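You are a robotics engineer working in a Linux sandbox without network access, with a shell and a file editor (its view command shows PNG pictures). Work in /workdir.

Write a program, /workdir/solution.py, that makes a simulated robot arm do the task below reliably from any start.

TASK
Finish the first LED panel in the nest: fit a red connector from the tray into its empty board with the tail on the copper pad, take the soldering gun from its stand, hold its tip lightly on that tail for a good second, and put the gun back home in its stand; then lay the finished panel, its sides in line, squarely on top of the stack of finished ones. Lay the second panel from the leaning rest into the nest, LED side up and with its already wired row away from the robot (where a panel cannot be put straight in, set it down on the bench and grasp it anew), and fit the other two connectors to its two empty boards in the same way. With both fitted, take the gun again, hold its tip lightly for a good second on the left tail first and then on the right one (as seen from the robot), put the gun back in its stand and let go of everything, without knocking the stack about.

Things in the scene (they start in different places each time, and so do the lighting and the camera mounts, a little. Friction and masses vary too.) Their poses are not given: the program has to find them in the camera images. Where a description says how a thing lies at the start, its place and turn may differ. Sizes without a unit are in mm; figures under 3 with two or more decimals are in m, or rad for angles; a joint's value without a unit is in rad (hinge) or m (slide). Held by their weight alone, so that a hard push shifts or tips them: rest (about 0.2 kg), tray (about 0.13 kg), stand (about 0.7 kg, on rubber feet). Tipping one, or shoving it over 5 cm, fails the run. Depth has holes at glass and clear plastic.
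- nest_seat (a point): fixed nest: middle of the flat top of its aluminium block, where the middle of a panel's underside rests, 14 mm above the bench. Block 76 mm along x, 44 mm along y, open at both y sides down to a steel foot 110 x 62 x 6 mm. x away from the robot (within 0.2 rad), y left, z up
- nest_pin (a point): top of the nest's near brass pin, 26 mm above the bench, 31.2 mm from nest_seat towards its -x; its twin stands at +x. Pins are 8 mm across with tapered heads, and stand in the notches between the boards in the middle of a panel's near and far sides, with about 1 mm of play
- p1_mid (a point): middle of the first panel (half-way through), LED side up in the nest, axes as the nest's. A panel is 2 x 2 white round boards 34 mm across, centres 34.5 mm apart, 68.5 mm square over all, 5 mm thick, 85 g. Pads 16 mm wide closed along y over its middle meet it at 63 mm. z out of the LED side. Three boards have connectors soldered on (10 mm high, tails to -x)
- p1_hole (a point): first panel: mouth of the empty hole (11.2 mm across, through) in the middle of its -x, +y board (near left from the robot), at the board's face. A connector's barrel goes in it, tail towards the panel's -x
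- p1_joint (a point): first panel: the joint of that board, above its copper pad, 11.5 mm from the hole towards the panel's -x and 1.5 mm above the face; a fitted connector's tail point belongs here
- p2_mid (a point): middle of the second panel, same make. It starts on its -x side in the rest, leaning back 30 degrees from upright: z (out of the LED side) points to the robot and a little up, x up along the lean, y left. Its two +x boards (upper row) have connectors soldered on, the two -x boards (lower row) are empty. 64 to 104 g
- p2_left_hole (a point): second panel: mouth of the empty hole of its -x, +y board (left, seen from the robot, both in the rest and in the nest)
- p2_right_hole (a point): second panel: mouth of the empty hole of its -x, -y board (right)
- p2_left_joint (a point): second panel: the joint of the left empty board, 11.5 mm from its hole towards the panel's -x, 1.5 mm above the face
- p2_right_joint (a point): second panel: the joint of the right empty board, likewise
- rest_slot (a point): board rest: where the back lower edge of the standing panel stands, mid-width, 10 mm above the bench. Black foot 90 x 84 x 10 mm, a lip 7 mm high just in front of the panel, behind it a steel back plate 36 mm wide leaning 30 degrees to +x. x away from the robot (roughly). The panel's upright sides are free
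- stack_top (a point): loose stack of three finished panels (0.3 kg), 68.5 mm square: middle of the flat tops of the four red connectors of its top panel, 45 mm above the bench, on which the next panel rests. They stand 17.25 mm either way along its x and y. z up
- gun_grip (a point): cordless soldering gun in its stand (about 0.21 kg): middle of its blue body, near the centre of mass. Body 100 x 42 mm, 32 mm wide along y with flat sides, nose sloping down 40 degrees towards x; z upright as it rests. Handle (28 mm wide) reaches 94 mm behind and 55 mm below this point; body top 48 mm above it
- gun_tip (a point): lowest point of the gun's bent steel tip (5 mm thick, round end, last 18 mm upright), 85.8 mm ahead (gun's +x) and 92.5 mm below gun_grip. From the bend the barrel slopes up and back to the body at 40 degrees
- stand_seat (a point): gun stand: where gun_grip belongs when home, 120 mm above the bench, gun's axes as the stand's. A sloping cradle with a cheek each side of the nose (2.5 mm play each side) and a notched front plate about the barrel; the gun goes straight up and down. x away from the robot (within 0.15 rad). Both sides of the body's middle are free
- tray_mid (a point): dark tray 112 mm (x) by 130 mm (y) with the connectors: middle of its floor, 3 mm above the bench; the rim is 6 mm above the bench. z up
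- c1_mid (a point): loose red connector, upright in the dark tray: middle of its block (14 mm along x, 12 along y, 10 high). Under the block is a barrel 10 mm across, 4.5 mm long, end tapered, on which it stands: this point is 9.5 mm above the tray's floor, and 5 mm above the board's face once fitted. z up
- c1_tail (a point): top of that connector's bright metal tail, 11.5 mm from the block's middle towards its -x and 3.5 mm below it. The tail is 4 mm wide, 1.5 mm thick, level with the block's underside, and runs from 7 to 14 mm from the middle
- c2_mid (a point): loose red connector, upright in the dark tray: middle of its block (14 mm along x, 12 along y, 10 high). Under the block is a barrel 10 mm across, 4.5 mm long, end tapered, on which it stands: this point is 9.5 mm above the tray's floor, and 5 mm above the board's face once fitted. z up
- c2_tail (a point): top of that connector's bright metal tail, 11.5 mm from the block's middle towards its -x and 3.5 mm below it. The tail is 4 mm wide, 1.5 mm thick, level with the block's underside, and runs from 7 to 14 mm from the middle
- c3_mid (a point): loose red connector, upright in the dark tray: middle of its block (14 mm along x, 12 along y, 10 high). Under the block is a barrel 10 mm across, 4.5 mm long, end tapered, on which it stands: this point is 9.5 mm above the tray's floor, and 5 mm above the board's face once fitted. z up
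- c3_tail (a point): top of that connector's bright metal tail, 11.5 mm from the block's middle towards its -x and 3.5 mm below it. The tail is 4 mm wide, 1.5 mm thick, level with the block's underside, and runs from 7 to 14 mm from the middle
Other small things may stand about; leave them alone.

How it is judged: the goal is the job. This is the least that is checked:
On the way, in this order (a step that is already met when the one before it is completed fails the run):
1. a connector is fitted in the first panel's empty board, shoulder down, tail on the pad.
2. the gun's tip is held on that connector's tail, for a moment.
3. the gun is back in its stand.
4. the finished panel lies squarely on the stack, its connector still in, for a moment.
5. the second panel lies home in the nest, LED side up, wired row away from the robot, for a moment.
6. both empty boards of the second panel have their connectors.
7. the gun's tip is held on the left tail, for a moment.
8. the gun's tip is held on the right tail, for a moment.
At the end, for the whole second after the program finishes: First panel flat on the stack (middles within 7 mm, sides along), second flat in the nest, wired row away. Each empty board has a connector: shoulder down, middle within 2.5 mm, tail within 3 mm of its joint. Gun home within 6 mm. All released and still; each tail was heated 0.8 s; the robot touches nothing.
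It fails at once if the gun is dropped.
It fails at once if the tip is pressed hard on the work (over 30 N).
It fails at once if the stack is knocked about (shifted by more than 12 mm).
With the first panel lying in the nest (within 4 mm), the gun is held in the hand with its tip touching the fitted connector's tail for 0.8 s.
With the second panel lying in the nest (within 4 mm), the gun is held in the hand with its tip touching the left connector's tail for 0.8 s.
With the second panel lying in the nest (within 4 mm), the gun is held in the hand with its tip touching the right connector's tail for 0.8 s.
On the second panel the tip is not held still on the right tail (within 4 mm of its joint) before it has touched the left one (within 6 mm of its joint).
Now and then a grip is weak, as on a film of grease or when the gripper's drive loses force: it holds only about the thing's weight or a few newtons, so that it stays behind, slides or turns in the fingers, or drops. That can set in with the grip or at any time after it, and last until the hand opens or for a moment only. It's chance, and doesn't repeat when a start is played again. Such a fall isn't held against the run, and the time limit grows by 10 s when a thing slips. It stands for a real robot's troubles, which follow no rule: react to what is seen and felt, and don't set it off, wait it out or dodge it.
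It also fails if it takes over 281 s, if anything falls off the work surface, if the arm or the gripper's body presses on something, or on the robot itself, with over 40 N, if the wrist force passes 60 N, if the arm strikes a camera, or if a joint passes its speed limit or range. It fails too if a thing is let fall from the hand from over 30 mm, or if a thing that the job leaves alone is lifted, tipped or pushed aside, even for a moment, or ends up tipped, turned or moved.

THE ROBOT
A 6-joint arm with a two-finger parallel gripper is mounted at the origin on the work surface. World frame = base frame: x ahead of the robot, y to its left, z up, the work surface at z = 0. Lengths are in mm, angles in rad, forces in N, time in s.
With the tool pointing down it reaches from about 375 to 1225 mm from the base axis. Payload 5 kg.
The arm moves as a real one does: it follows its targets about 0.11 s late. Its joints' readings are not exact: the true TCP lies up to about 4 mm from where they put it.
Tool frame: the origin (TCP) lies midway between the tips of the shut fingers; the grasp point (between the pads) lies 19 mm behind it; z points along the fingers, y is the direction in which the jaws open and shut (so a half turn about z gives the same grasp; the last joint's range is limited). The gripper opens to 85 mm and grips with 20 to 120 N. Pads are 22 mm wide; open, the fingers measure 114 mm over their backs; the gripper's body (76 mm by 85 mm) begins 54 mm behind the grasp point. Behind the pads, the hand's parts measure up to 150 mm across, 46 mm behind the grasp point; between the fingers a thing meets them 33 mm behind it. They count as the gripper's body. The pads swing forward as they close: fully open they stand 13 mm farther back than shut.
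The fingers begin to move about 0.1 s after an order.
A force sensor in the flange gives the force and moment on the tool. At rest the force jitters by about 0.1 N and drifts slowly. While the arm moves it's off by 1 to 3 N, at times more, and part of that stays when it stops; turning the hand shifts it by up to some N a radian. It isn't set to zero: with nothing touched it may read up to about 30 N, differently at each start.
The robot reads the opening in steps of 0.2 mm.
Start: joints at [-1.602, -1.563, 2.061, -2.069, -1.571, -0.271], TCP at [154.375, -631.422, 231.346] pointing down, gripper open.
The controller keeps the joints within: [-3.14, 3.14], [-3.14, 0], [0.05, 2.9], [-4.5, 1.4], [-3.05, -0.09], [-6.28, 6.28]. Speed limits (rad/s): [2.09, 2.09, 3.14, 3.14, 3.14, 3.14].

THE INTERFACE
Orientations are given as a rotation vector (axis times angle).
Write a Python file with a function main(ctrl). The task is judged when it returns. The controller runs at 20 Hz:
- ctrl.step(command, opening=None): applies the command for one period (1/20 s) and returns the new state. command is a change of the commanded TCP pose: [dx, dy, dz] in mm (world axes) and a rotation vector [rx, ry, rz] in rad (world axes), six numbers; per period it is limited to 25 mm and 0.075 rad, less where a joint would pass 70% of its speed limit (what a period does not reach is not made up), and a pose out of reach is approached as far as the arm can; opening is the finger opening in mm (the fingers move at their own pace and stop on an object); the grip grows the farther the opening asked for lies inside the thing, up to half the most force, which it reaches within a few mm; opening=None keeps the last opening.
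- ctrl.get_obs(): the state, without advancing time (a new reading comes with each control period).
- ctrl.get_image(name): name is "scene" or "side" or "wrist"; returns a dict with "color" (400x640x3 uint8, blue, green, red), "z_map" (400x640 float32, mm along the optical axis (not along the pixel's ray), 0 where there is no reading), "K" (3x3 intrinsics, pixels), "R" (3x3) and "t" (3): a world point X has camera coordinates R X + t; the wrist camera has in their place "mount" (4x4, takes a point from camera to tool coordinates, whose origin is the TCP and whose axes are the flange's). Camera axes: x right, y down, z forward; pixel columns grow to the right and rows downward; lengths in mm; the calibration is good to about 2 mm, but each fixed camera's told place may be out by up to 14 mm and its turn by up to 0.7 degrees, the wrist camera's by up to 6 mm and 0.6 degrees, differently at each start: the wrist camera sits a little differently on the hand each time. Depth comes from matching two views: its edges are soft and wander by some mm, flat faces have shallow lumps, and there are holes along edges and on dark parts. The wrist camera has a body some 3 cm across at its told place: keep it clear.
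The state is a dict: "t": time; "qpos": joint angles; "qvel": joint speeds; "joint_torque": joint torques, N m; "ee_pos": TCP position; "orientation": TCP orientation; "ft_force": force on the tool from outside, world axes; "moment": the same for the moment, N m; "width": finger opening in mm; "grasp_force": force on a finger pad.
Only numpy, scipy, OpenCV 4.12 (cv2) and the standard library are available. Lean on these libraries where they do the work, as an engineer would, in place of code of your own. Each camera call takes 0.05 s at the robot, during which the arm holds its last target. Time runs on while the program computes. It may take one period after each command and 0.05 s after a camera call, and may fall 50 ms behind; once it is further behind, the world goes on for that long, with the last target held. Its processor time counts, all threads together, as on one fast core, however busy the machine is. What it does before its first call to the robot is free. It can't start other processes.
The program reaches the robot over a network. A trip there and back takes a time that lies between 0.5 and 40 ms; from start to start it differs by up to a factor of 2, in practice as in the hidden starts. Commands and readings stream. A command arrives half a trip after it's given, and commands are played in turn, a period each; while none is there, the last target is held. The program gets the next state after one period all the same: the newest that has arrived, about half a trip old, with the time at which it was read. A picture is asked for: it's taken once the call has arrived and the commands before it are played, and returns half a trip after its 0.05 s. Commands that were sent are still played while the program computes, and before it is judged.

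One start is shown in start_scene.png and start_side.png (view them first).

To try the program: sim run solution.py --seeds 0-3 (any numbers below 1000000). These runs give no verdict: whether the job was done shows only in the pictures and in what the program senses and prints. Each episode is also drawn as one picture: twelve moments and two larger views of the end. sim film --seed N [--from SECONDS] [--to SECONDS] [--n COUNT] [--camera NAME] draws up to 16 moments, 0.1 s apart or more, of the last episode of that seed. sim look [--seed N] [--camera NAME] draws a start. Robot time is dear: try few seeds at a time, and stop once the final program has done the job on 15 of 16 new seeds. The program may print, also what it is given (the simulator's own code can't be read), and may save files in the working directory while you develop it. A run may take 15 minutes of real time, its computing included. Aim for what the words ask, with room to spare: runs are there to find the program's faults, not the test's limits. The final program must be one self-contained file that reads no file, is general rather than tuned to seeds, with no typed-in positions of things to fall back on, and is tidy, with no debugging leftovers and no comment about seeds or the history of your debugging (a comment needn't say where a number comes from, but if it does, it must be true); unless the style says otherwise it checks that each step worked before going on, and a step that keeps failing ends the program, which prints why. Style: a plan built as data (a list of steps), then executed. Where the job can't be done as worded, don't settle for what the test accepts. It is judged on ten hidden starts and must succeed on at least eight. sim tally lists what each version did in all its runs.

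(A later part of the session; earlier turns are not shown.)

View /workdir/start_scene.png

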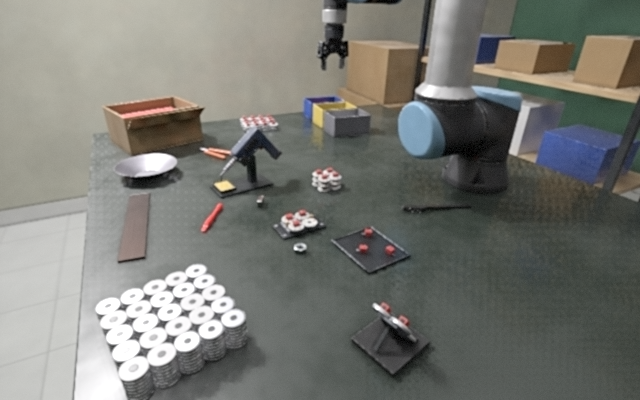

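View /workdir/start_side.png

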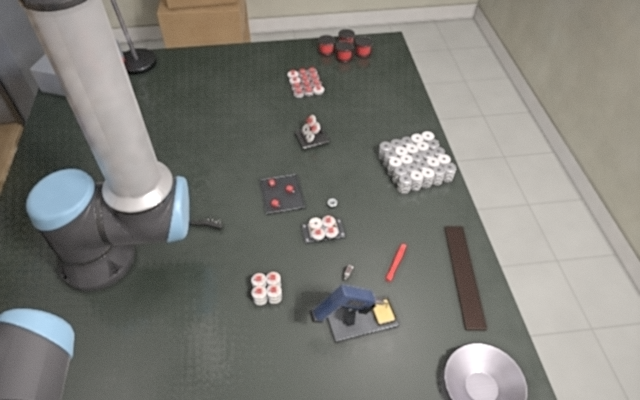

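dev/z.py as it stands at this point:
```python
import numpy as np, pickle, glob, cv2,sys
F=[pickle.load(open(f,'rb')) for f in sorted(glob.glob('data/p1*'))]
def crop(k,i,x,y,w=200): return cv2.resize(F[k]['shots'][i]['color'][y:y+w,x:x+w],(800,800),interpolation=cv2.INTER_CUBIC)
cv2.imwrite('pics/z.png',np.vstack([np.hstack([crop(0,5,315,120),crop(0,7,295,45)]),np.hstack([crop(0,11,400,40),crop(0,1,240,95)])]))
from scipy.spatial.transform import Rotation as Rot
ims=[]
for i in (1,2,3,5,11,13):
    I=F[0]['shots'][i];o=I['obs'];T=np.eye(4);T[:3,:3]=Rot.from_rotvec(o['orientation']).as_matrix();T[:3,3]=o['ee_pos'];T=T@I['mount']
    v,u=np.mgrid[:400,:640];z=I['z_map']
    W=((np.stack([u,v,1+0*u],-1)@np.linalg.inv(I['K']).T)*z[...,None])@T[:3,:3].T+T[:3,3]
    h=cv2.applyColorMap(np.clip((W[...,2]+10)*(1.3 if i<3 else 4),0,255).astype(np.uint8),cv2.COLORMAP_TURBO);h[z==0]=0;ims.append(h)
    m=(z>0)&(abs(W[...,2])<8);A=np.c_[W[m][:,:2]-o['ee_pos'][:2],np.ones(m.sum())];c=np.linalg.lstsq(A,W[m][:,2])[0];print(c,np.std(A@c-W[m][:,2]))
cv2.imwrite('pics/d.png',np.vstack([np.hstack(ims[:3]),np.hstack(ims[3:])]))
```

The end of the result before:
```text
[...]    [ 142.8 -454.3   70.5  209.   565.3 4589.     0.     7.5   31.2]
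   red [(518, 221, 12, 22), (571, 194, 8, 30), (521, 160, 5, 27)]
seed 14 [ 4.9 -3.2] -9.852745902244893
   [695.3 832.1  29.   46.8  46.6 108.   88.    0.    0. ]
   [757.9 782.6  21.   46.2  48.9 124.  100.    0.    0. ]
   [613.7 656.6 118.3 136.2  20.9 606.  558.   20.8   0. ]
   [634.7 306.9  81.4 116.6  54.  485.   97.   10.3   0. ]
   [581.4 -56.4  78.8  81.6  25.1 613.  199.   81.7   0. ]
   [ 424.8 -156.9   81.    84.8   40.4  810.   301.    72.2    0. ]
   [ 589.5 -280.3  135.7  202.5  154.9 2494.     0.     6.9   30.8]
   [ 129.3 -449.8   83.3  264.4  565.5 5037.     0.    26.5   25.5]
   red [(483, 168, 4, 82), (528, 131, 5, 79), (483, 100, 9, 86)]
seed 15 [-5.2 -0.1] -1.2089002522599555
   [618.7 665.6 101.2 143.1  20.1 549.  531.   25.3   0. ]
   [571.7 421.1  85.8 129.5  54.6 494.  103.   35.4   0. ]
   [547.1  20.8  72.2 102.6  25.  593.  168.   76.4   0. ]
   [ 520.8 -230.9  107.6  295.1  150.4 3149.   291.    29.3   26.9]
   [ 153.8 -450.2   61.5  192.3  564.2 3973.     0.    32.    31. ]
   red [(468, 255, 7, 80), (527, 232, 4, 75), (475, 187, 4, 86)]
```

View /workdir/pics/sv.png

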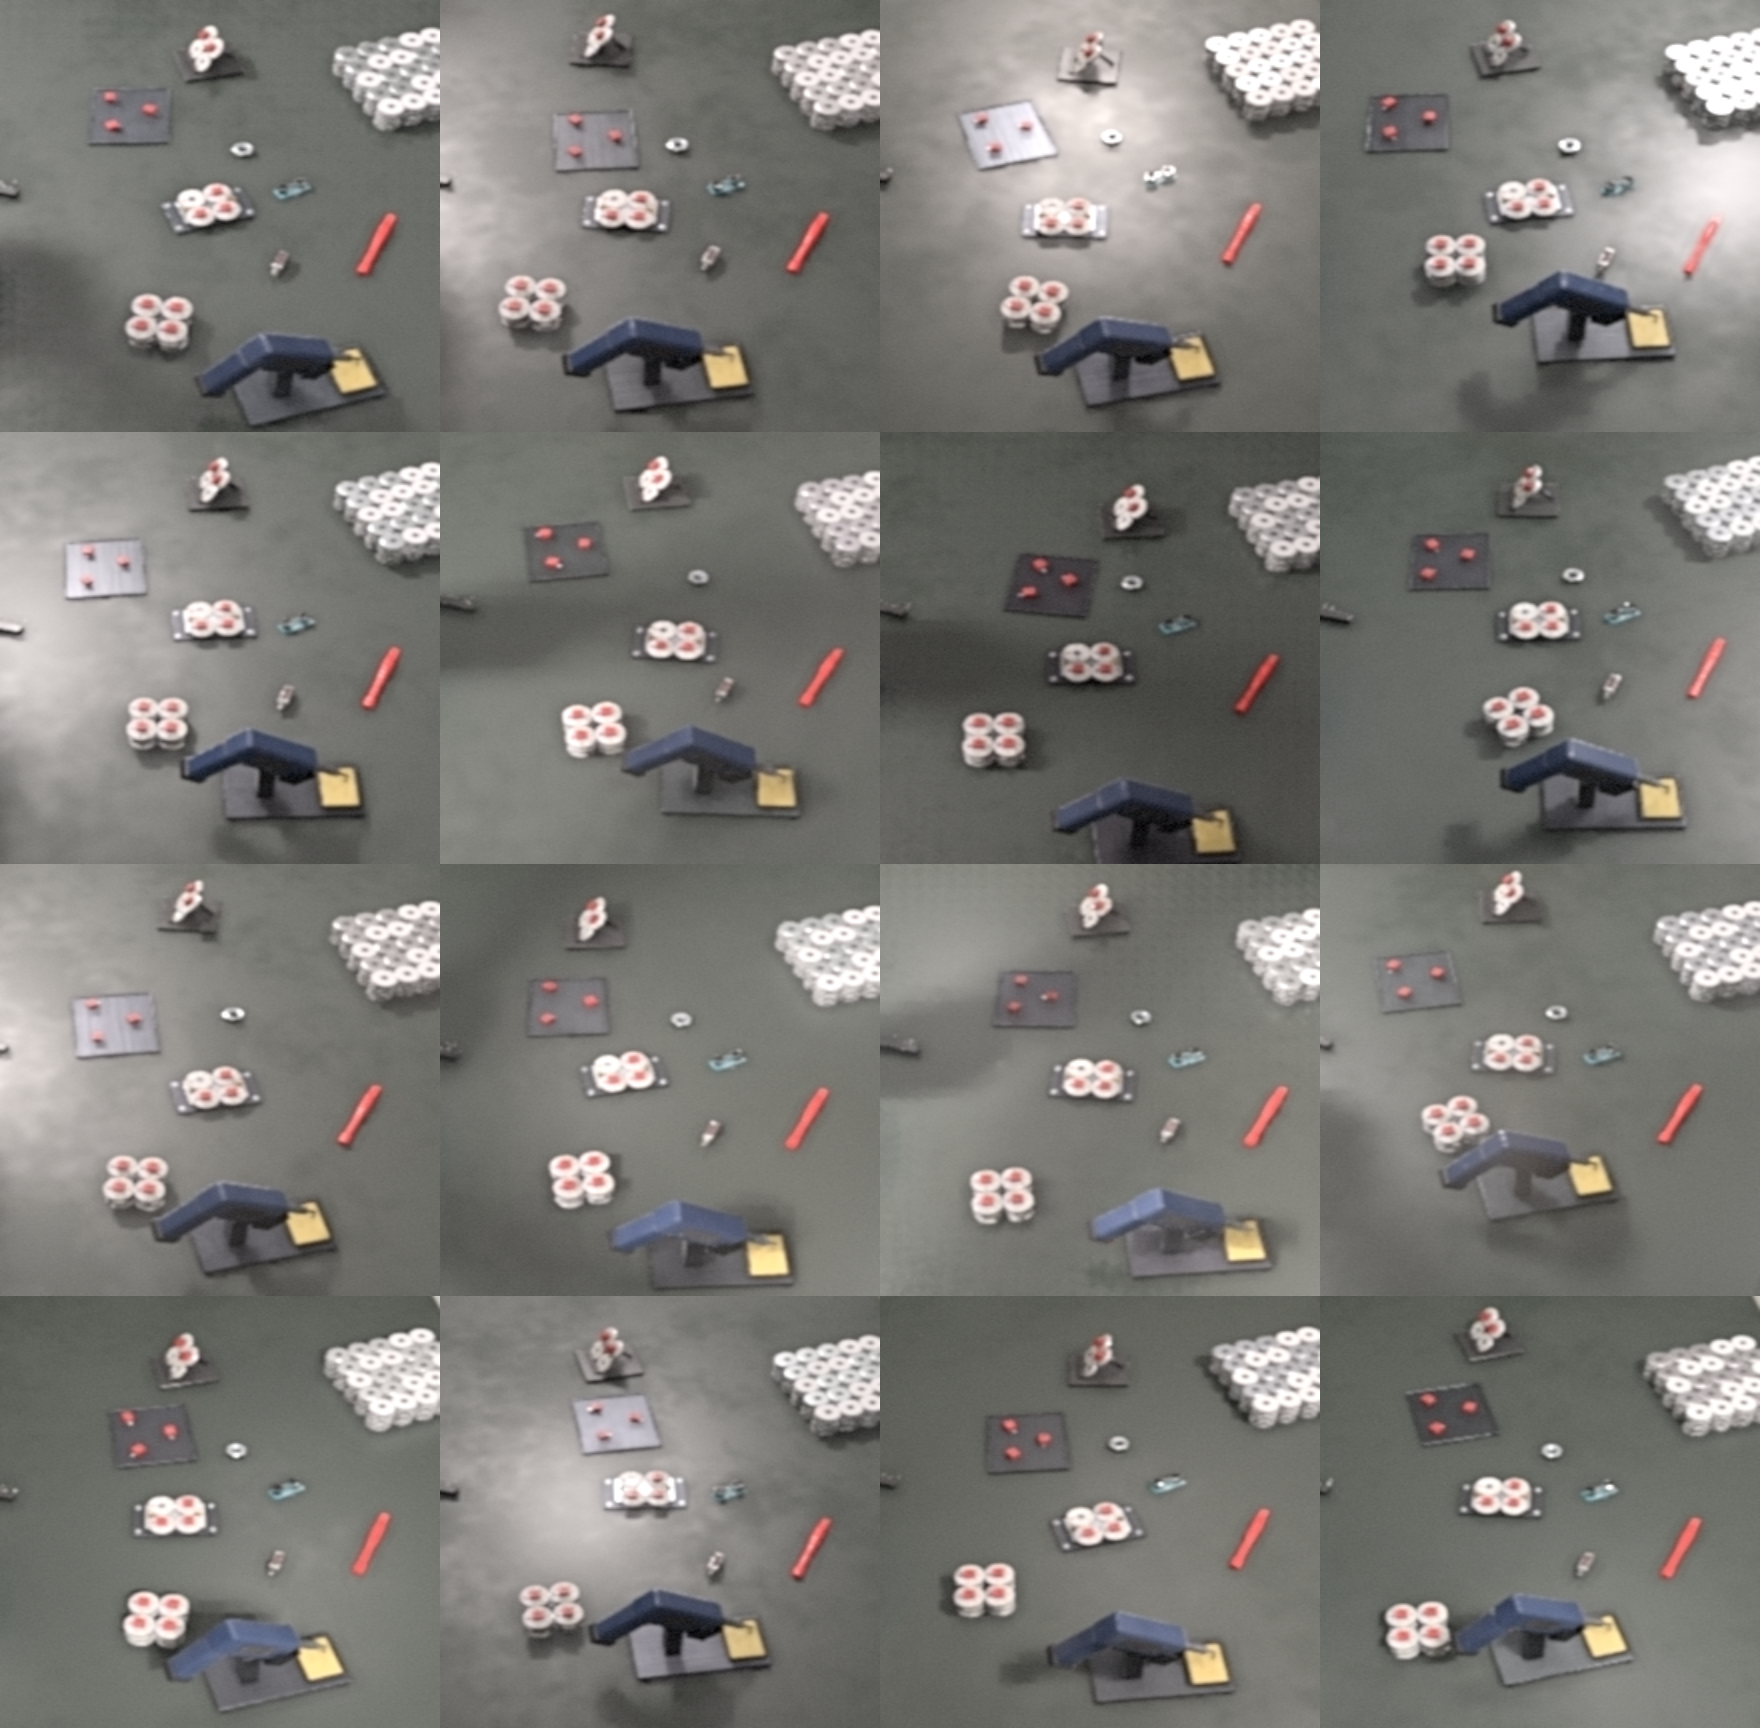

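```bash
cd /workdir; mkdir -p src; cat > src/a_head.py <<'E'
"""Fit and solder the connectors of two LED panels.

The side camera tells roughly where things are.  All fine measuring is done with the wrist
camera, which is first calibrated on the LEDs of the panel in the nest.  The job is the list
PLAN at the end of this file; every step checks its result and is tried again if that is wrong.

Lengths are in mm, angles in rad, forces in N.  A pose is a 4x4 matrix, in the world frame
unless it is called `held`, which is a thing's pose in the tool frame.
"""
import itertools
from collections import namedtuple

import cv2
import numpy as np
from scipy import ndimage
from scipy.cluster.hierarchy import fclusterdata
from scipy.optimize import least_squares
from scipy.spatial.transform import Rotation


class StepFailed(Exception):
    """A step did not reach its result; the message says why."""


# ---------------------------------------------------------------- geometry

def pose(position=(0, 0, 0), rotvec=(0, 0, 0)):
    result = np.eye(4)
    result[:3, :3] = cv2.Rodrigues(np.array(rotvec, float))[0]
    result[:3, 3] = position
    return result


def shift(x=0.0, y=0.0, z=0.0):
    return pose((x, y, z))


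def pitch(angle):
    return pose(rotvec=(0, angle, 0))


def yaw(angle):
    return pose(rotvec=(0, 0, angle))


def inv(frame):
    return np.linalg.inv(frame)


def apply(frame, points):
    return np.asarray(points) @ frame[:3, :3].T + frame[:3, 3]


def rotvec_of(frame):
    return Rotation.from_matrix(frame[:3, :3]).as_rotvec()


def heading(frame):
    """Turn about the vertical, read from the y axis so that pitch does not matter."""
    return np.arctan2(-frame[0, 1], frame[1, 1])


def tilt(frame):
    return np.arccos(np.clip(frame[2, 2], -1, 1))


def levelled(frame):
    return pose(frame[:3, 3], (0, 0, heading(frame)))


def at_height(frame, z):
    return shift(z=z - frame[2, 3]) @ frame


def difference(a, b):
    """Distance and angle between two poses."""
    return np.linalg.norm(a[:3, 3] - b[:3, 3]), np.linalg.norm(rotvec_of(inv(a) @ b))


def box_distance(points, half):
    """Signed distance from points to a box about the origin."""
    beyond = np.abs(points) - half
    return np.linalg.norm(np.maximum(beyond, 0), axis=-1) + np.minimum(beyond.max(-1), 0)


# ---------------------------------------------------------------- the things

CORNERS = np.array(list(itertools.product((-1, 1), repeat=3)), float)
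Box = namedtuple("Box", "frame half rounding")

# Panel, about its middle.  Every board carries an arc of five yellow LEDs.
LEFT, RIGHT = (-17.25, 17.25), (-17.25, -17.25)
BOARDS = (LEFT, RIGHT, (17.25, 17.25), (17.25, -17.25))
FACE = 2.5
LEDS = np.array([(x + 12.83 * np.cos(a), y + 12.83 * np.sin(a), FACE + 0.7)
                 for x, y in BOARDS for a in 0.836 * np.arange(-2, 3)])
PANEL_WIDTH = 66.0                      # where the pads meet it
NEST_HEIGHT = 14.0

# Connector, about the middle of its block.  The top face bears a dark square mark.
BLOCK = Box(np.eye(4), np.array([7.0, 6.0, 5.0]), 0.0)
BARREL_LENGTH = 4.5
TAIL = np.array([-11.5, 0.0, -3.5])
MARK = np.array([1.0, 0.0, 5.0])

# Gun, about its grip point.
GUN_SLOPE = np.radians(40)
GUN_BODY = Box(pitch(GUN_SLOPE), np.array([50.0, 16.0, 21.0]), 5.0)
GUN_TIP = np.array([85.8, 0.0, -92.5])
GUN_SEAT_HEIGHT = 120.0
GUN_TOP = 48.0
GUN_SPINE = np.vstack([np.linspace((-94, 0, -40), (-25, 0, GUN_TOP), 8),
                       np.linspace((-25, 0, GUN_TOP), (86, 0, -70), 10)])

E
cat > src/b_vision.py <<'E'

# ---------------------------------------------------------------- seeing

class View:
    """One colour and depth picture, and the pose of the camera that took it."""

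    def __init__(self, image, camera, depth_scale=1.0):
        self.color = image["color"].astype(np.float32)
        self.depth = image["z_map"] * depth_scale
        self.K = np.asarray(image["K"], float)
        self.camera = camera

    def project(self, points):
        local = (np.asarray(points) - self.camera[:3, 3]) @ self.camera[:3, :3]
        return local[..., :2] / local[..., 2:] * self.K[0, 0] + self.K[:2, 2]

    def unproject(self, pixels, depth):
        depth = np.asarray(depth)[..., None]
        across = (np.asarray(pixels) - self.K[:2, 2]) / self.K[0, 0] * depth
        return apply(self.camera, np.concatenate([across, depth], -1))

    def depth_of(self, points):
        return (np.asarray(points) - self.camera[:3, 3]) @ self.camera[:3, 2]

    def points(self, mask=True, most=None):
        """World points of the pixels in the mask that have a depth reading."""
        v, u = np.nonzero(mask & (self.depth > 0))
        stride = len(u) // most + 1 if most else 1
        v, u = v[::stride], u[::stride]
        return self.unproject(np.c_[u, v], self.depth[v, u])

    def sample(self, field, points):
        """Values of a per-pixel field where the world points appear."""
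        u, v = self.project(points).T
        return ndimage.map_coordinates(field, [v, u], order=1, mode="nearest")

    def redness(self):
        b, g, r = cv2.split(self.color)
        return r - np.maximum(g, b) - 2 * np.maximum(g - b - 8, 0)

    def blueness(self):
        b, g, r = cv2.split(cv2.GaussianBlur(self.color, (0, 0), 1.0))
        return b - np.maximum(r, g) - 0.05 * b

    def yellowness(self):
        b, g, r = cv2.split(cv2.GaussianBlur(self.color, (0, 0), 0.7))
        return g - b - 1.5 * np.maximum(r - g - 8, 0)


def square(size):
    return np.ones((size, size), np.uint8)


def blobs(mask, smallest):
    """Masks of the connected parts of a mask, largest first."""
    _, labels, stats, _ = cv2.connectedComponentsWithStats(mask.astype(np.uint8))
    areas = stats[1:, cv2.CC_STAT_AREA]
    return [labels == i + 1 for i in np.argsort(-areas) if areas[i] >= smallest]


def bench_plane(points):
    """Coefficients (a, b, c) of the bench, z = a x + b y + c, among world points."""
    terms = np.c_[points[:, :2], np.ones(len(points))]
    plane = np.zeros(3)
    for tolerance in (30, 12, 5, 3):
        near = np.abs(terms @ plane - points[:, 2]) < tolerance
        plane = np.linalg.lstsq(terms[near], points[near, 2], rcond=None)[0]
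    return plane


def survey(view):
    """Rough places of the things in a fixed camera's view: for each, candidates, best first."""
    def in_reach(points):
        radius = np.hypot(points[:, 0], points[:, 1])
        return points[(radius > 330) & (radius < 1100) & (points[:, 0] > 0) & (points[:, 2] > -40)]

    def above_bench(mask):
        points = in_reach(view.points(mask))
        points[:, 2] -= points[:, :2] @ plane[:2] + plane[2]
        return points[points[:, 2] < 200]

    def clusters(points, gap):
        labels = fclusterdata(points, gap, "distance") if len(points) > 1 else []
        return [points[labels == i] for i in np.unique(labels) if np.sum(labels == i) >= 10]

    def describe(points):
        middle = np.median(points, axis=0)
        spread = np.percentile(np.linalg.norm(points[:, :2] - middle[:2], axis=1), 85)
        return middle, np.percentile(points[:, 2], 80), spread

    def ranked(groups, height, spread):
        def misfit(group):
            return np.hypot(group[1] - height, 0.7 * (group[2] - spread))
        return [group[0] for group in sorted(groups, key=misfit) if misfit(group) < 22]

    plane = bench_plane(in_reach(view.points(most=8000)))
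    pale = above_bench(view.color.min(2) > 125)
    pale = pale[pale[:, 2] > 12]
    blue = above_bench(view.blueness() > 8)
    reds = [describe(c) for c in clusters(above_bench(view.redness() > 16), 24)]
    panels = [g for g in reds
              if g[1] > 17 and np.sum(np.linalg.norm(pale - g[0], axis=1) < 40) > 30]
    loose = [g[0] for g in reds if g[1] < 22 and g[2] < 17]
    trays = sorted(([q for q in loose if np.linalg.norm(q - p) < 130] for p in loose), key=len)
    return {"nest": ranked(panels, 24, 29),
            "stack": ranked(panels, 40, 30),
            "rest": ranked(panels, 56, 24),
            "tray": [np.mean(group, axis=0) for group in trays[::-1]],
            "gun": ranked([describe(c) for c in clusters(blue[blue[:, 2] > 100], 15)], 152, 42)}


# Panels

def find_leds(view):
    """Pixels and depths of the small yellow spots, as rows (u, v, depth)."""
    yellow = view.yellowness()
    spots = cv2.morphologyEx(np.maximum(yellow, 0), cv2.MORPH_TOPHAT, square(19))
    labels, _ = ndimage.label((spots > 20) & (view.color[..., 1] > 90))
    found = []
    for index, window in enumerate(ndimage.find_objects(labels), 1):
        window = tuple(slice(max(s.start - 2, 0), s.stop + 2) for s in window)
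        core = labels[window] == index
        depths = view.depth[window][core]
        depths = depths[depths > 0]
        if not 4 <= len(depths) <= 250:
            continue
        level = 0.35 * spots[window][core].max()
        weight = np.clip(spots[window] / level - 1, 0, 1) * ndimage.binary_dilation(core)
        depth = np.median(depths)
        if 4 < weight.sum() * (depth / view.K[0, 0]) ** 2 < 17:
            v, u = ndimage.center_of_mass(weight)
            found.append((u + window[1].start, v + window[0].start, depth))
    return np.reshape(found, (-1, 3))


def match_leds(view, near, radius):
    """Match the spots about a place to LEDS: (rough pose, model points, spots), or None."""
    spots = find_leds(view)
    points = view.unproject(spots[:, :2], spots[:, 2])
    close = np.linalg.norm(points - near, axis=1) < radius
    spots, points = spots[close], points[close]
    if len(points) < 7:
        return None

    # The plane that holds the most spots, its normal towards the camera.
    a, b, c = points[np.random.default_rng(0).integers(len(points), size=(3, 200))]
    normals = np.cross(b - a, c - a)
    sizes = np.linalg.norm(normals, axis=1, keepdims=True)
    inside = np.abs(normals @ points.T - np.sum(normals * a, 1, keepdims=True)) < 1.5 * sizes
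    inside = inside[inside.sum(1).argmax()]
    spots, points = spots[inside], points[inside]
    x, _, z = np.linalg.svd(points - points.mean(0))[2]
    z = z * np.sign(z @ (view.camera[:3, 3] - points.mean(0)))
    plane = pose(points.mean(0))
    plane[:3, :3] = np.c_[x, np.cross(z, x), z]

    # In that plane, as complex numbers: lay each pair of model neighbours on each pair seen.
    seen = apply(inv(plane), points) @ [1, 1j, 0]
    model = LEDS @ [1, 1j, 0]
    first = np.flatnonzero(np.arange(len(model)) % 5 < 4)
    i, j = np.nonzero(np.abs(np.abs(seen[:, None] - seen) - abs(model[1] - model[0])) < 1.2)
    if not len(i):
        return None
    turns = np.exp(1j * np.angle((seen[j] - seen[i])[:, None] / (model[first + 1] - model[first])))
    origins = (seen[i, None] - turns * model[first]).ravel()
    turns = turns.ravel()
    gaps = np.abs((origins[:, None] + turns[:, None] * model)[:, :, None] - seen)
    best = np.minimum(gaps.min(1), 2.5).sum(1).argmin()
    matched = gaps[best].min(0) < 2.0
    if matched.sum() < 7:
        return None
    rough = plane @ pose((origins[best].real, origins[best].imag, -LEDS[0, 2]),
                         (0, 0, np.angle(turns[best])))
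    return rough, LEDS[gaps[best].argmin(0)[matched]], spots[matched]


def find_panel(view, near, radius=65):
    """Pose of the panel whose LEDs show about a place, or None."""
    match = match_leds(view, near, radius)
    if match is None:
        return None
    rough, model, spots = match

    def misfit(x):
        points = apply(rough @ pose(x[:3], x[3:] / 30), model)
        return np.r_[(view.project(points) - spots[:, :2]).ravel(),
                     0.4 * (view.depth_of(points) - spots[:, 2])]

    x = least_squares(misfit, np.zeros(6), loss="soft_l1", f_scale=0.2, ftol=1e-4).x
    return rough @ pose(x[:3], x[3:] / 30)


def calibrate(mount, sightings):
    """Camera mount and depth scale, from (tool pose, view, LED match) of one resting panel."""
    def unpack(x):
        return (pose(x[:3]) @ mount @ pose(rotvec=x[3:6] / 200),
                sightings[0][2][0] @ pose(x[6:9], x[9:] / 30))

    def misfit(x):
        better, panel = unpack(x)
        errors = [0.05 * x[:3], 0.1 * x[3:6]]
        for tool, view, (_, model, spots) in sightings:
            view.camera = tool @ better
            errors.append((view.project(apply(panel, model)) - spots[:, :2]).ravel())
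        return np.concatenate(errors)

    x = least_squares(misfit, np.zeros(12), ftol=1e-3).x
    x = least_squares(misfit, x, loss="cauchy", f_scale=0.3, ftol=1e-5).x
    if np.median(np.abs(misfit(x))) > 0.5:
        raise StepFailed("the views of the panel do not agree")
    better, panel = unpack(x)
    ratios = [view.depth_of(apply(panel, model)) / spots[:, 2]
              for _, view, (_, model, spots) in sightings]
    return better, np.median(np.concatenate(ratios))


# Coloured boxes: the connectors and the gun's body

def outline(field, mask):
    """Sub-pixel outline of a coloured blob, at half its local strength, and its tangents."""
    zoom = 4
    x, y, w, h = cv2.boundingRect(cv2.dilate(mask.astype(np.uint8), square(9)))
    near = cv2.dilate(mask[y:y + h, x:x + w].astype(np.uint8), square(3))
    patch = field[y:y + h, x:x + w]
    share = near * patch / np.maximum(cv2.dilate(cv2.blur(patch, (2, 2)), square(5)), 1)
    fine = cv2.resize(share, None, fx=zoom, fy=zoom) > 0.5
    contours, _ = cv2.findContours(fine.astype(np.uint8), cv2.RETR_EXTERNAL, cv2.CHAIN_APPROX_NONE)
    edge = (max(contours, key=cv2.contourArea)[:, 0] + 0.5) / zoom - 0.5 + (x, y)
    along = np.roll(edge, 8, 0) - np.roll(edge, -8, 0)
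    inside = np.all((edge > 2) & (edge < np.array(mask.shape[::-1]) - 3), axis=1)
    stride = len(edge) // 150 + 1
    return edge[inside][::stride], along[inside][::stride]


def fit_box(view, box, edge, surface, start, free, extra=None):
    """Fit a thing's box to an outline and to surface points; returns (pose, mean misfit).

    `free` lists which of (x, y, z, roll, pitch, yaw), in the thing's own axes, may change;
    `extra` gives further misfits of a pose.
    """
    core = box.half - box.rounding
    vertices = CORNERS * core
    if box.rounding:
        bulges = np.array(list(itertools.product((0, 1), repeat=3))[1:], float)
        bulges *= box.rounding / np.linalg.norm(bulges, axis=1, keepdims=True)
        vertices = (CORNERS[:, None] * (core + bulges)).reshape(-1, 3)

    def placed(x):
        change = np.zeros(6)
        change[list(free)] = x
        return start @ pose(change[:3], change[3:] / box.half[0])

    def misfit(x):
        thing = placed(x)
        frame = thing @ box.frame
        pixels = view.project(apply(frame, vertices))
        hull = pixels[cv2.convexHull(pixels.astype(np.float32), returnPoints=False)[:, 0]]
        normals = (np.roll(hull, -1, 0) - hull) @ [[0, -1], [1, 0]]
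        normals /= np.linalg.norm(normals, axis=1, keepdims=True)
        off_outline = (edge @ normals.T - np.sum(hull * normals, 1)).max(1)
        off_surface = box_distance((surface - frame[:3, 3]) @ frame[:3, :3], core) - box.rounding
        return np.concatenate([off_outline, 0.6 * off_surface, extra(thing) if extra else []])

    x = np.zeros(len(free))
    for loss, scale in (("soft_l1", 1.5), ("cauchy", 0.6)):
        fit = least_squares(misfit, x, loss=loss, f_scale=scale, ftol=1e-3, max_nfev=20)
        x = fit.x
    return placed(x), np.minimum(np.abs(fit.fun), 3).mean()


def red_blobs(view):
    """(mask, surface points) of every red patch of about a connector's size."""
    found = []
    for mask in blobs(view.redness() > 28, 40):
        mask = cv2.morphologyEx(mask.astype(np.uint8), cv2.MORPH_CLOSE, square(21))
        surface = view.points(cv2.erode(mask, square(5)) > 0, most=90)
        if len(surface) > 10:
            pixel = np.median(view.depth_of(surface)) / view.K[0, 0]
            if 70 < mask.sum() * pixel ** 2 < 420:
                found.append((mask > 0, surface))
    return found


def tail_evidence(view, connector):
    """How far the tail's place stands out in depth, and how dark the top mark's place is."""
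    depth = cv2.medianBlur(view.depth.astype(np.float32), 3)
    line = TAIL + np.outer(np.linspace(-1.5, 1.5, 5), (1, 0, 0))
    left, middle, right = (np.median(view.sample(depth, apply(connector, line + (0, y, 0))))
                           for y in (5, 0, -5))
    patch = MARK + np.array(list(itertools.product(np.linspace(-2, 2, 7), (-1, 0, 1), (0,))))
    return (left + right) / 2 - middle, view.sample(view.redness(), apply(connector, patch)).mean()


def find_connector(view, mask, surface):
    """Pose of an upright connector, and how badly it fits."""
    edge, _ = outline(view.redness(), mask)
    middle = np.median(surface, axis=0) - (0, 0, 4)
    connector, misfit = min((fit_box(view, BLOCK, edge, surface, pose(middle, (0, 0, a)), (0, 1, 2, 5))
                             for a in np.arange(3) * np.pi / 3), key=lambda fit: fit[1])
    return connector, misfit


def gun_blob(view, near):
    """Outline, its tangents and surface points of the blue body about a place, or None."""
    blue = view.blueness()
    for mask in blobs(blue > 7, 800):
        surface = view.points(cv2.erode(mask.astype(np.uint8), square(11)) > 0, most=300)
        if len(surface) > 50 and np.linalg.norm(np.median(surface, axis=0) - near) < 80:
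            return *outline(blue, mask), surface
    return None


def find_gun(view, near):
    """Pose of the gun standing upright about a place, or None."""
    blob = gun_blob(view, near)
    if blob is None:
        return None
    edge, _, surface = blob
    middle = np.median(surface, axis=0)
    along = np.linalg.svd(surface[:, :2] - surface[:, :2].mean(0), full_matrices=False)[2][0]
    start = pose(middle, (0, 0, np.arctan(along[1] / along[0]))) @ shift(-5, 0, -23)
    gun, misfit = fit_box(view, GUN_BODY, edge, surface, start, (0, 1, 2, 5))
    return gun, misfit

E
cat > dev/t1.py <<'E'
import pickle,glob,time
exec(open('src/a_head.py').read()+open('src/b_vision.py').read())
np.set_printoptions(precision=2,suppress=True,linewidth=200)
def P(T): return None if T is None else np.r_[T[:3,3],np.degrees(rotvec_of(T))]
for k,f in enumerate(sorted(glob.glob('data/p0*'))):
    I=pickle.load(open(f,'rb'))['side'];C=np.eye(4);C[:3,:3]=I['R'];C[:3,3]=I['t'];t=time.time()
    s=survey(View(I,inv(C)));print(k,round(time.time()-t,2),{n:[tuple(int(a) for a in c) for c in v[:(1 if n=='tray' else 2)]] for n,v in s.items()})
for f in sorted(glob.glob('data/p1*')):
    S=pickle.load(open(f,'rb'))['shots'];m=S[0]['mount']
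    for I in S:I['T']=pose(I['obs']['ee_pos'],I['obs']['orientation'])
    sg=[];t=time.time()
    for I in S[5:10]:
        v=View(I,I['T']@m);sg.append((I['T'],v,match_leds(v,np.array([555,-30,20]),80)));print(len(sg[-1][2][1]))
    m,ds=calibrate(m,sg);print(m[:3,3],ds,time.time()-t)
    V=[View(I,I['T']@m,ds) for I in S]
    for i in (0,1,3,4,5,6,7,8,9):t=time.time();print('nest',i,P(find_panel(V[i],np.array([555,-30,20]),80)),round(time.time()-t,3))
    print('stack',P(find_panel(V[3],np.array([490,-200,35]),80)))
    for i in(10,13,14):print('rest',P(find_panel(V[i],np.array([620,320,40]),90)))
    for i in(0,1,2):
        t=time.time();g,e=find_gun(V[i],np.array([590,-300,140]));pl=bench_plane(V[i].points(most=4000));print('gun',P(g),e,pl@[*g[:2,3],1],time.time()-t)
    for i in(5,8,10,11):
        for mask,s in red_blobs(V[i]):
            t=time.time();c,e=find_connector(V[i],mask,s)
            if c[0,0]<0:c=c@yaw(np.pi)
            print('con',i,P(c),round(e,2),np.array(tail_evidence(V[i],c)),np.array(tail_evidence(V[i],c@yaw(np.pi))),round(time.time()-t,3))
E
python3 dev/t1.py
```

```text
0 0.1 {'nest': [(582, -21, 20), (483, -210, 36)], 'stack': [(483, -210, 36), (582, -21, 20)], 'rest': [(620, 326, 46), (483, -210, 36)], 'tray': [(481, 213, 6)], 'gun': [(578, -334, 136)]}
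1 0.07 {'nest': [(550, -24, 20), (415, -173, 36)], 'stack': [(415, -173, 36), (550, -24, 20)], 'rest': [(543, 377, 48), (415, -173, 36)], 'tray': [(505, 148, 10)], 'gun': [(522, -306, 134)]}
2 0.08 {'nest': [(572, -42, 19), (508, -185, 35)], 'stack': [(508, -185, 35), (641, 306, 52)], 'rest': [(641, 306, 52), (508, -185, 35)], 'tray': [(496, 162, 7)], 'gun': [(568, -306, 136)]}
3 0.11 {'nest': [(583, -10, 17), (462, -105, 36)], 'stack': [(462, -105, 36), (582, 329, 56)], 'rest': [(582, 329, 56), (462, -105, 36)], 'tray': [(421, 198, 5)], 'gun': [(572, -245, 137)]}
4 0.04 {'nest': [(585, 30, 21), (478, -146, 36)], 'stack': [(478, -146, 36), (585, 30, 21)], 'rest': [(625, 345, 48), (478, -146, 36)], 'tray': [(433, 188, 8)], 'gun': [(562, -272, 135)]}
5 0.05 {'nest': [(590, -35, 20), (475, -189, 36)], 'stack': [(475, -189, 36), (590, -35, 20)], 'rest': [(475, -189, 36)], 'tray': [(445, 175, 6)], 'gun': [(574, -286, 131)]}
6 0.04 {'nest': [(584, -57, 21), (448, -179, 36)], 'stack': [(448, -179, 36), (659, 277, 49)], 'rest': [(659, 277, 49), (448, -179, 36)], 'tray': [(500, 112, 3)], 'gun': [(570, -339, 138)]}
7 0.09 {'nest': [(575, 13, 20), (514, -153, 36)], 'stack': [(514, -153, 36), (575, 13, 20)], 'rest': [(594, 324, 49), (514, -153, 36)], 'tray': [(449, 185, 7)], 'gun': [(551, -298, 134)]}
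8 0.04 {'nest': [(593, -41, 20), (476, -191, 35)], 'stack': [(476, -191, 35), (593, -41, 20)], 'rest': [(582, 381, 49), (476, -191, 35)], 'tray': [(447, 124, 7)], 'gun': [(554, -288, 133)]}
9 0.05 {'nest': [(553, -21, 18), (464, -204, 34)], 'stack': [(464, -204, 34), (528, 335, 42)], 'rest': [(528, 335, 42), (464, -204, 34)], 'tray': [(468, 151, 7)], 'gun': [(568, -342, 134)]}
10 0.06 {'nest': [(567, -28, 20), (436, -220, 36)], 'stack': [(436, -220, 36), (567, -28, 20)], 'rest': [(596, 358, 54), (436, -220, 36)], 'tray': [(481, 173, 9)], 'gun': [(596, -318, 137)]}
11 0.04 {'nest': [(572, 38, 19), (477, -85, 33)], 'stack': [(477, -85, 33), (572, 38, 19)], 'rest': [(586, 411, 47), (477, -85, 33)], 'tray': [(428, 228, 8)], 'gun': [(498, -208, 128)]}
12 0.06 {'nest': [(527, -16, 21), (472, -187, 35)], 'stack': [(472, -187, 35), (527, -16, 21)], 'rest': [(577, 329, 47), (472, -187, 35)], 'tray': [(510, 158, 9)], 'gun': [(544, -297, 133)]}
13 0.04 {'nest': [(576, 18, 20), (428, -180, 36)], 'stack': [(428, -180, 36), (576, 18, 20)], 'rest': [(550, 343, 51), (428, -180, 36)], 'tray': [(536, 192, 8)], 'gun': [(537, -261, 133)]}
14 0.1 {'nest': [(588, -69, 19), (429, -164, 34)], 'stack': [(429, -164, 34), (630, 294, 47)], 'rest': [(630, 294, 47), (429, -164, 34)], 'tray': [], 'gun': [(568, -315, 133)]}
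15 0.06 {'nest': [(557, 12, 19), (416, -210, 36)], 'stack': [(416, -210, 36), (576, 405, 48)], 'rest': [(576, 405, 48), (416, -210, 36)], 'tray': [(468, 254, 6)], 'gun': [(534, -263, 132)]}
20
18
20
20
20
[  82.68  -20.52 -140.54] 0.9980648890154933 0.0867607593536377
nest 0 None 0.014
nest 1 None 0.005
nest 3 [548.93 -28.47  17.39  -0.16  -0.24 -11.24] 0.011
nest 4 [549.77 -28.06  17.74  -0.4   -0.15 -11.09] 0.01
nest 5 [549.82 -28.07  17.6   -0.35  -0.   -11.09] 0.01
nest 6 [549.66 -28.04  17.71  -0.65   0.24 -11.24] 0.01
nest 7 [549.78 -28.01  17.62  -0.38  -0.33 -11.14] 0.01
nest 8 [549.76 -28.23  17.45  -0.46  -0.24 -11.16] 0.01
nest 9 [549.84 -27.96  17.61  -0.17  -0.19 -11.1 ] 0.013
stack [ 421.98 -185.69   33.71   -0.1     0.28  -14.35]
rest [552.68 354.08  41.57  -5.52 -57.82  -9.97]
rest [552.65 354.48  41.27  -5.57 -58.12 -10.05]
rest None
gun [ 549.77 -308.47  119.98    0.      0.      4.38] 0.6171934256873145 1.9494529471065967 0.01899266242980957
gun [ 548.03 -307.    121.38    0.      0.      1.73] 0.680492466618021 1.8765748375860283 0.018083572387695312
gun [ 547.18 -308.76  122.11    0.      0.      2.21] 1.1694811413382713 2.183241558888289 0.017604589462280273
con 5 [563.43 -48.2   25.11   0.     0.   -11.59] 0.6 [ 2.24 75.48] [ 0.45 90.54] 0.033
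con 5 [529.78 -41.52  25.07   0.     0.   -10.11] 0.68 [ 2.81 81.55] [ 0.34 91.32] 0.038
con 5 [570.09 -14.64  25.22   0.     0.    -7.94] 0.75 [ 1.17 57.38] [ 0.71 71.93] 0.034
con 5 [493.74 100.31  13.49   0.     0.   -53.73] 0.75 [ 4.01 70.61] [ 0.4  78.88] 0.027
con 5 [500.27 171.79  13.49   0.     0.   -51.83] 0.75 [ 1.65 37.81] [ 0.37 42.85] 0.037
con 5 [551.14 129.41  13.89   0.     0.   -66.35] 1.0 [ 2.18 22.28] [ 0.44 25.2 ] 0.041
con 8 [529.58 -41.63  25.07   0.     0.   -12.48] 0.28 [ 2.06 66.75] [ 0.29 80.32] 0.034
con 8 [563.69 -48.36  25.28   0.     0.   -11.87] 0.29 [ 1.95 70.28] [ 0.37 77.92] 0.028
con 8 [570.36 -14.66  25.16   0.     0.   -12.63] 0.29 [ 1.95 78.76] [ 0.2  88.48] 0.028
con 8 [551.47 129.88  13.54   0.     0.   -70.68] 0.78 [ 5.8 69.9] [-0.17 83.11] 0.028
con 8 [493.37 101.2   13.68   0.     0.   -59.57] 0.82 [ 5.64 63.28] [-0.2  73.51] 0.034
con 8 [500.25 171.54  13.37   0.     0.   -58.75] 1.09 [ 1.45 15.52] [ 0.05 16.13] 0.039
con 10 [558.79 370.22  61.48   0.     0.    71.46] 1.16 [ 1.2  75.52] [ 0.74 90.63] 0.036
con 10 [552.51 336.32  61.47   0.     0.    71.84] 0.88 [ 1.01 63.26] [-2.11 77.08] 0.035
con 10 [552.04 129.62  13.92   0.     0.   -71.65] 0.37 [ 5.29 57.34] [ 0.15 68.53] 0.033
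con 10 [494.65 100.96  13.74   0.     0.   -60.34] 0.29 [ 5.56 89.53] [  0.82 100.73] 0.033
con 10 [500.4  172.38  13.48   0.     0.   -54.17] 0.33 [ 5.56 89.24] [ -0.19 101.55] 0.027
con 11 [552.05 129.85  14.03   0.     0.   -71.38] 0.39 [ 5.59 62.92] [ 2.88 80.78] 0.033
con 11 [552.33 337.3   59.7    0.     0.    69.99] 1.12 [ -0.44 111.97] [ -1.3  105.73] 0.034
con 11 [494.79 101.26  13.78   0.     0.   -60.96] 0.37 [ 6.6  64.37] [ 6.35 79.89] 0.036
con 11 [500.84 172.77  13.97   0.     0.   -52.37] 0.25 [ 6.05 67.87] [-0.17 83.75] 0.037
20
16
20
20
15
[  84.35  -17.78 -143.16] 1.0038533251495896 0.058394432067871094
nest 0 None 0.006
nest 1 None 0.005
nest 3 [549.01 -55.38  17.5   -0.21  -0.29 -10.15] 0.013
nest 4 [547.69 -53.92  17.87  -0.14  -0.18 -10.09] 0.011
nest 5 [547.69 -54.1   17.83  -0.36  -0.03 -10.11] 0.01
nest 6 [547.54 -54.07  17.77  -0.29   0.01 -10.07] 0.009
nest 7 [547.64 -54.02  17.87  -0.1   -0.01 -10.08] 0.01
nest 8 [547.62 -54.29  17.43  -0.42  -0.24 -10.03] 0.01
nest 9 [547.84 -53.9   17.96  -0.36  -0.31 -10.01] 0.01
stack [ 491.51 -205.6    33.79   -0.47   -0.13  -23.23]
rest None
rest [627.87 283.05  41.39  -6.89 -57.65 -13.29]
rest [629.38 281.69  41.61  -7.24 -57.79 -13.18]
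gun [ 577.28 -316.66  122.19    0.      0.      6.57] 0.5700279061500357 1.9119870594738437 0.01394200325012207
gun [ 578.97 -316.4   120.71    0.      0.      5.77] 0.5964163640264152 1.8723132723541556 0.014272689819335938
gun [ 577.04 -316.84  122.01    0.      0.      4.54] 1.2344219258887945 2.059427697530009 0.0163424015045166
con 5 [561.68 -74.03  25.52   0.     0.   -11.15] 0.63 [ 1.97 80.98] [ 0.53 89.52] 0.034
con 5 [567.58 -39.99  25.48   0.     0.   -11.79] 0.61 [ 2.22 77.23] [ 0.55 85.86] 0.032
con 5 [461.57 169.16  13.02   0.     0.     8.92] 0.71 [ 4.02 86.68] [ 0.22 95.76] 0.035
con 5 [522.5  143.85  13.47   0.     0.   -29.45] 0.85 [ 2.64 86.71] [ 0.05 94.45] 0.03
con 5 [526.64 -68.8   25.64   0.     0.    74.58] 1.21 [-29.24   7.59] [0.12 4.07] 0.031
con 5 [473.94 102.56  14.34   0.     0.   -11.67] 1.17 [47.15 72.14] [ 0.19 67.44] 0.037
con 8 [461.55 168.91  13.7    0.     0.    10.07] 0.82 [ 5.75 73.65] [-0.24 87.21] 0.028
con 8 [561.96 -74.09  25.25   0.     0.   -10.77] 0.31 [ 1.85 86.43] [ 0.33 95.19] 0.025
con 8 [527.67 -68.08  25.01   0.     0.   -12.39] 0.65 [-31.26  82.83] [-0.09 90.72] 0.033
con 8 [568.03 -40.11  25.3    0.     0.   -10.75] 0.33 [ 1.97 85.88] [ 0.31 94.31] 0.035
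con 8 [522.35 143.56  13.78   0.     0.   -25.63] 0.83 [ 5.48 73.13] [ 0.09 84.87] 0.03
con 10 [520.86 143.38  14.48   0.     0.   -25.9 ] 0.3 [ 6.28 93.47] [ 0.08 97.32] 0.028
con 10 [472.27 102.38  14.2    0.     0.   -15.17] 0.44 [ 6.02 87.54] [ 0.09 93.37] 0.029
con 10 [460.19 168.65  13.97   0.     0.    10.97] 0.51 [ 7.81 87.51] [ 0.25 93.38] 0.033
con 11 [520.73 143.4   14.28   0.     0.   -25.16] 0.26 [ 5.81 91.9 ] [-0.36 97.15] 0.029
con 11 [472.14 102.27  13.77   0.     0.   -14.91] 0.55 [ 6.49 89.2 ] [-0.17 98.14] 0.031
con 11 [460.11 168.75  13.91   0.     0.     8.78] 0.55 [ 6.73 84.  ] [ 0.15 92.09] 0.033
```

```bash
cd /workdir; cat > dev/t2.py <<'E'
import pickle,glob,time
exec(open('src/a_head.py').read()+open('src/b_vision.py').read())
np.set_printoptions(precision=2,suppress=True,linewidth=200)
ims=[]
for f in sorted(glob.glob('data/p1*')):
    S=pickle.load(open(f,'rb'))['shots'];m=S[0]['mount']
    for I in S:I['T']=pose(I['obs']['ee_pos'],I['obs']['orientation'])
    sg=[]
    for I in S[5:10]:
        v=View(I,I['T']@m);sg.append((I['T'],v,match_leds(v,np.array([555,-30,20]),80)))
    m,ds=calibrate(m,sg)
    v=View(S[1],S[1]['T']@m,ds);g,e=find_gun(v,np.array([590,-300,140]));edge,_,s=gun_blob(v,g[:3,3])
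    L=apply(inv(g@GUN_BODY.frame),s);k=(abs(L[:,1])<9)&(abs(L[:,0])<42);A=np.c_[L[k,:2],np.ones(k.sum())];c=np.linalg.lstsq(A,L[k,2])[0];print(c*[57,57,1],np.std(A@c-L[k,2]))
    for im in (S[1]['color'],cv2.cvtColor(np.clip(v.blueness()*6+40,0,255).astype(np.uint8),8)):
        im=cv2.resize(im,None,fx=4,fy=4,interpolation=cv2.INTER_CUBIC)
        for p in edge:cv2.circle(im,tuple(((p+.5)*4).astype(int)),1,(0,255,0),-1)
        for p in v.project(np.vstack([apply(g@GUN_BODY.frame,CORNERS*GUN_BODY.half),apply(g,[GUN_TIP,GUN_TIP+[0,0,18]])])):cv2.circle(im,tuple(((p+.5)*4).astype(int)),2,(0,0,255),-1)
        ims.append(im[280:1480,1150:1620])
cv2.imwrite('pics/z.png',np.hstack(ims))
E
python3 dev/t2.py
```

View /workdir/pics/z.png

```text
[ 0.09 -1.66 21.18] 0.6813903255879167
[ 0.53  1.91 21.2 ] 0.6479859442619161
```

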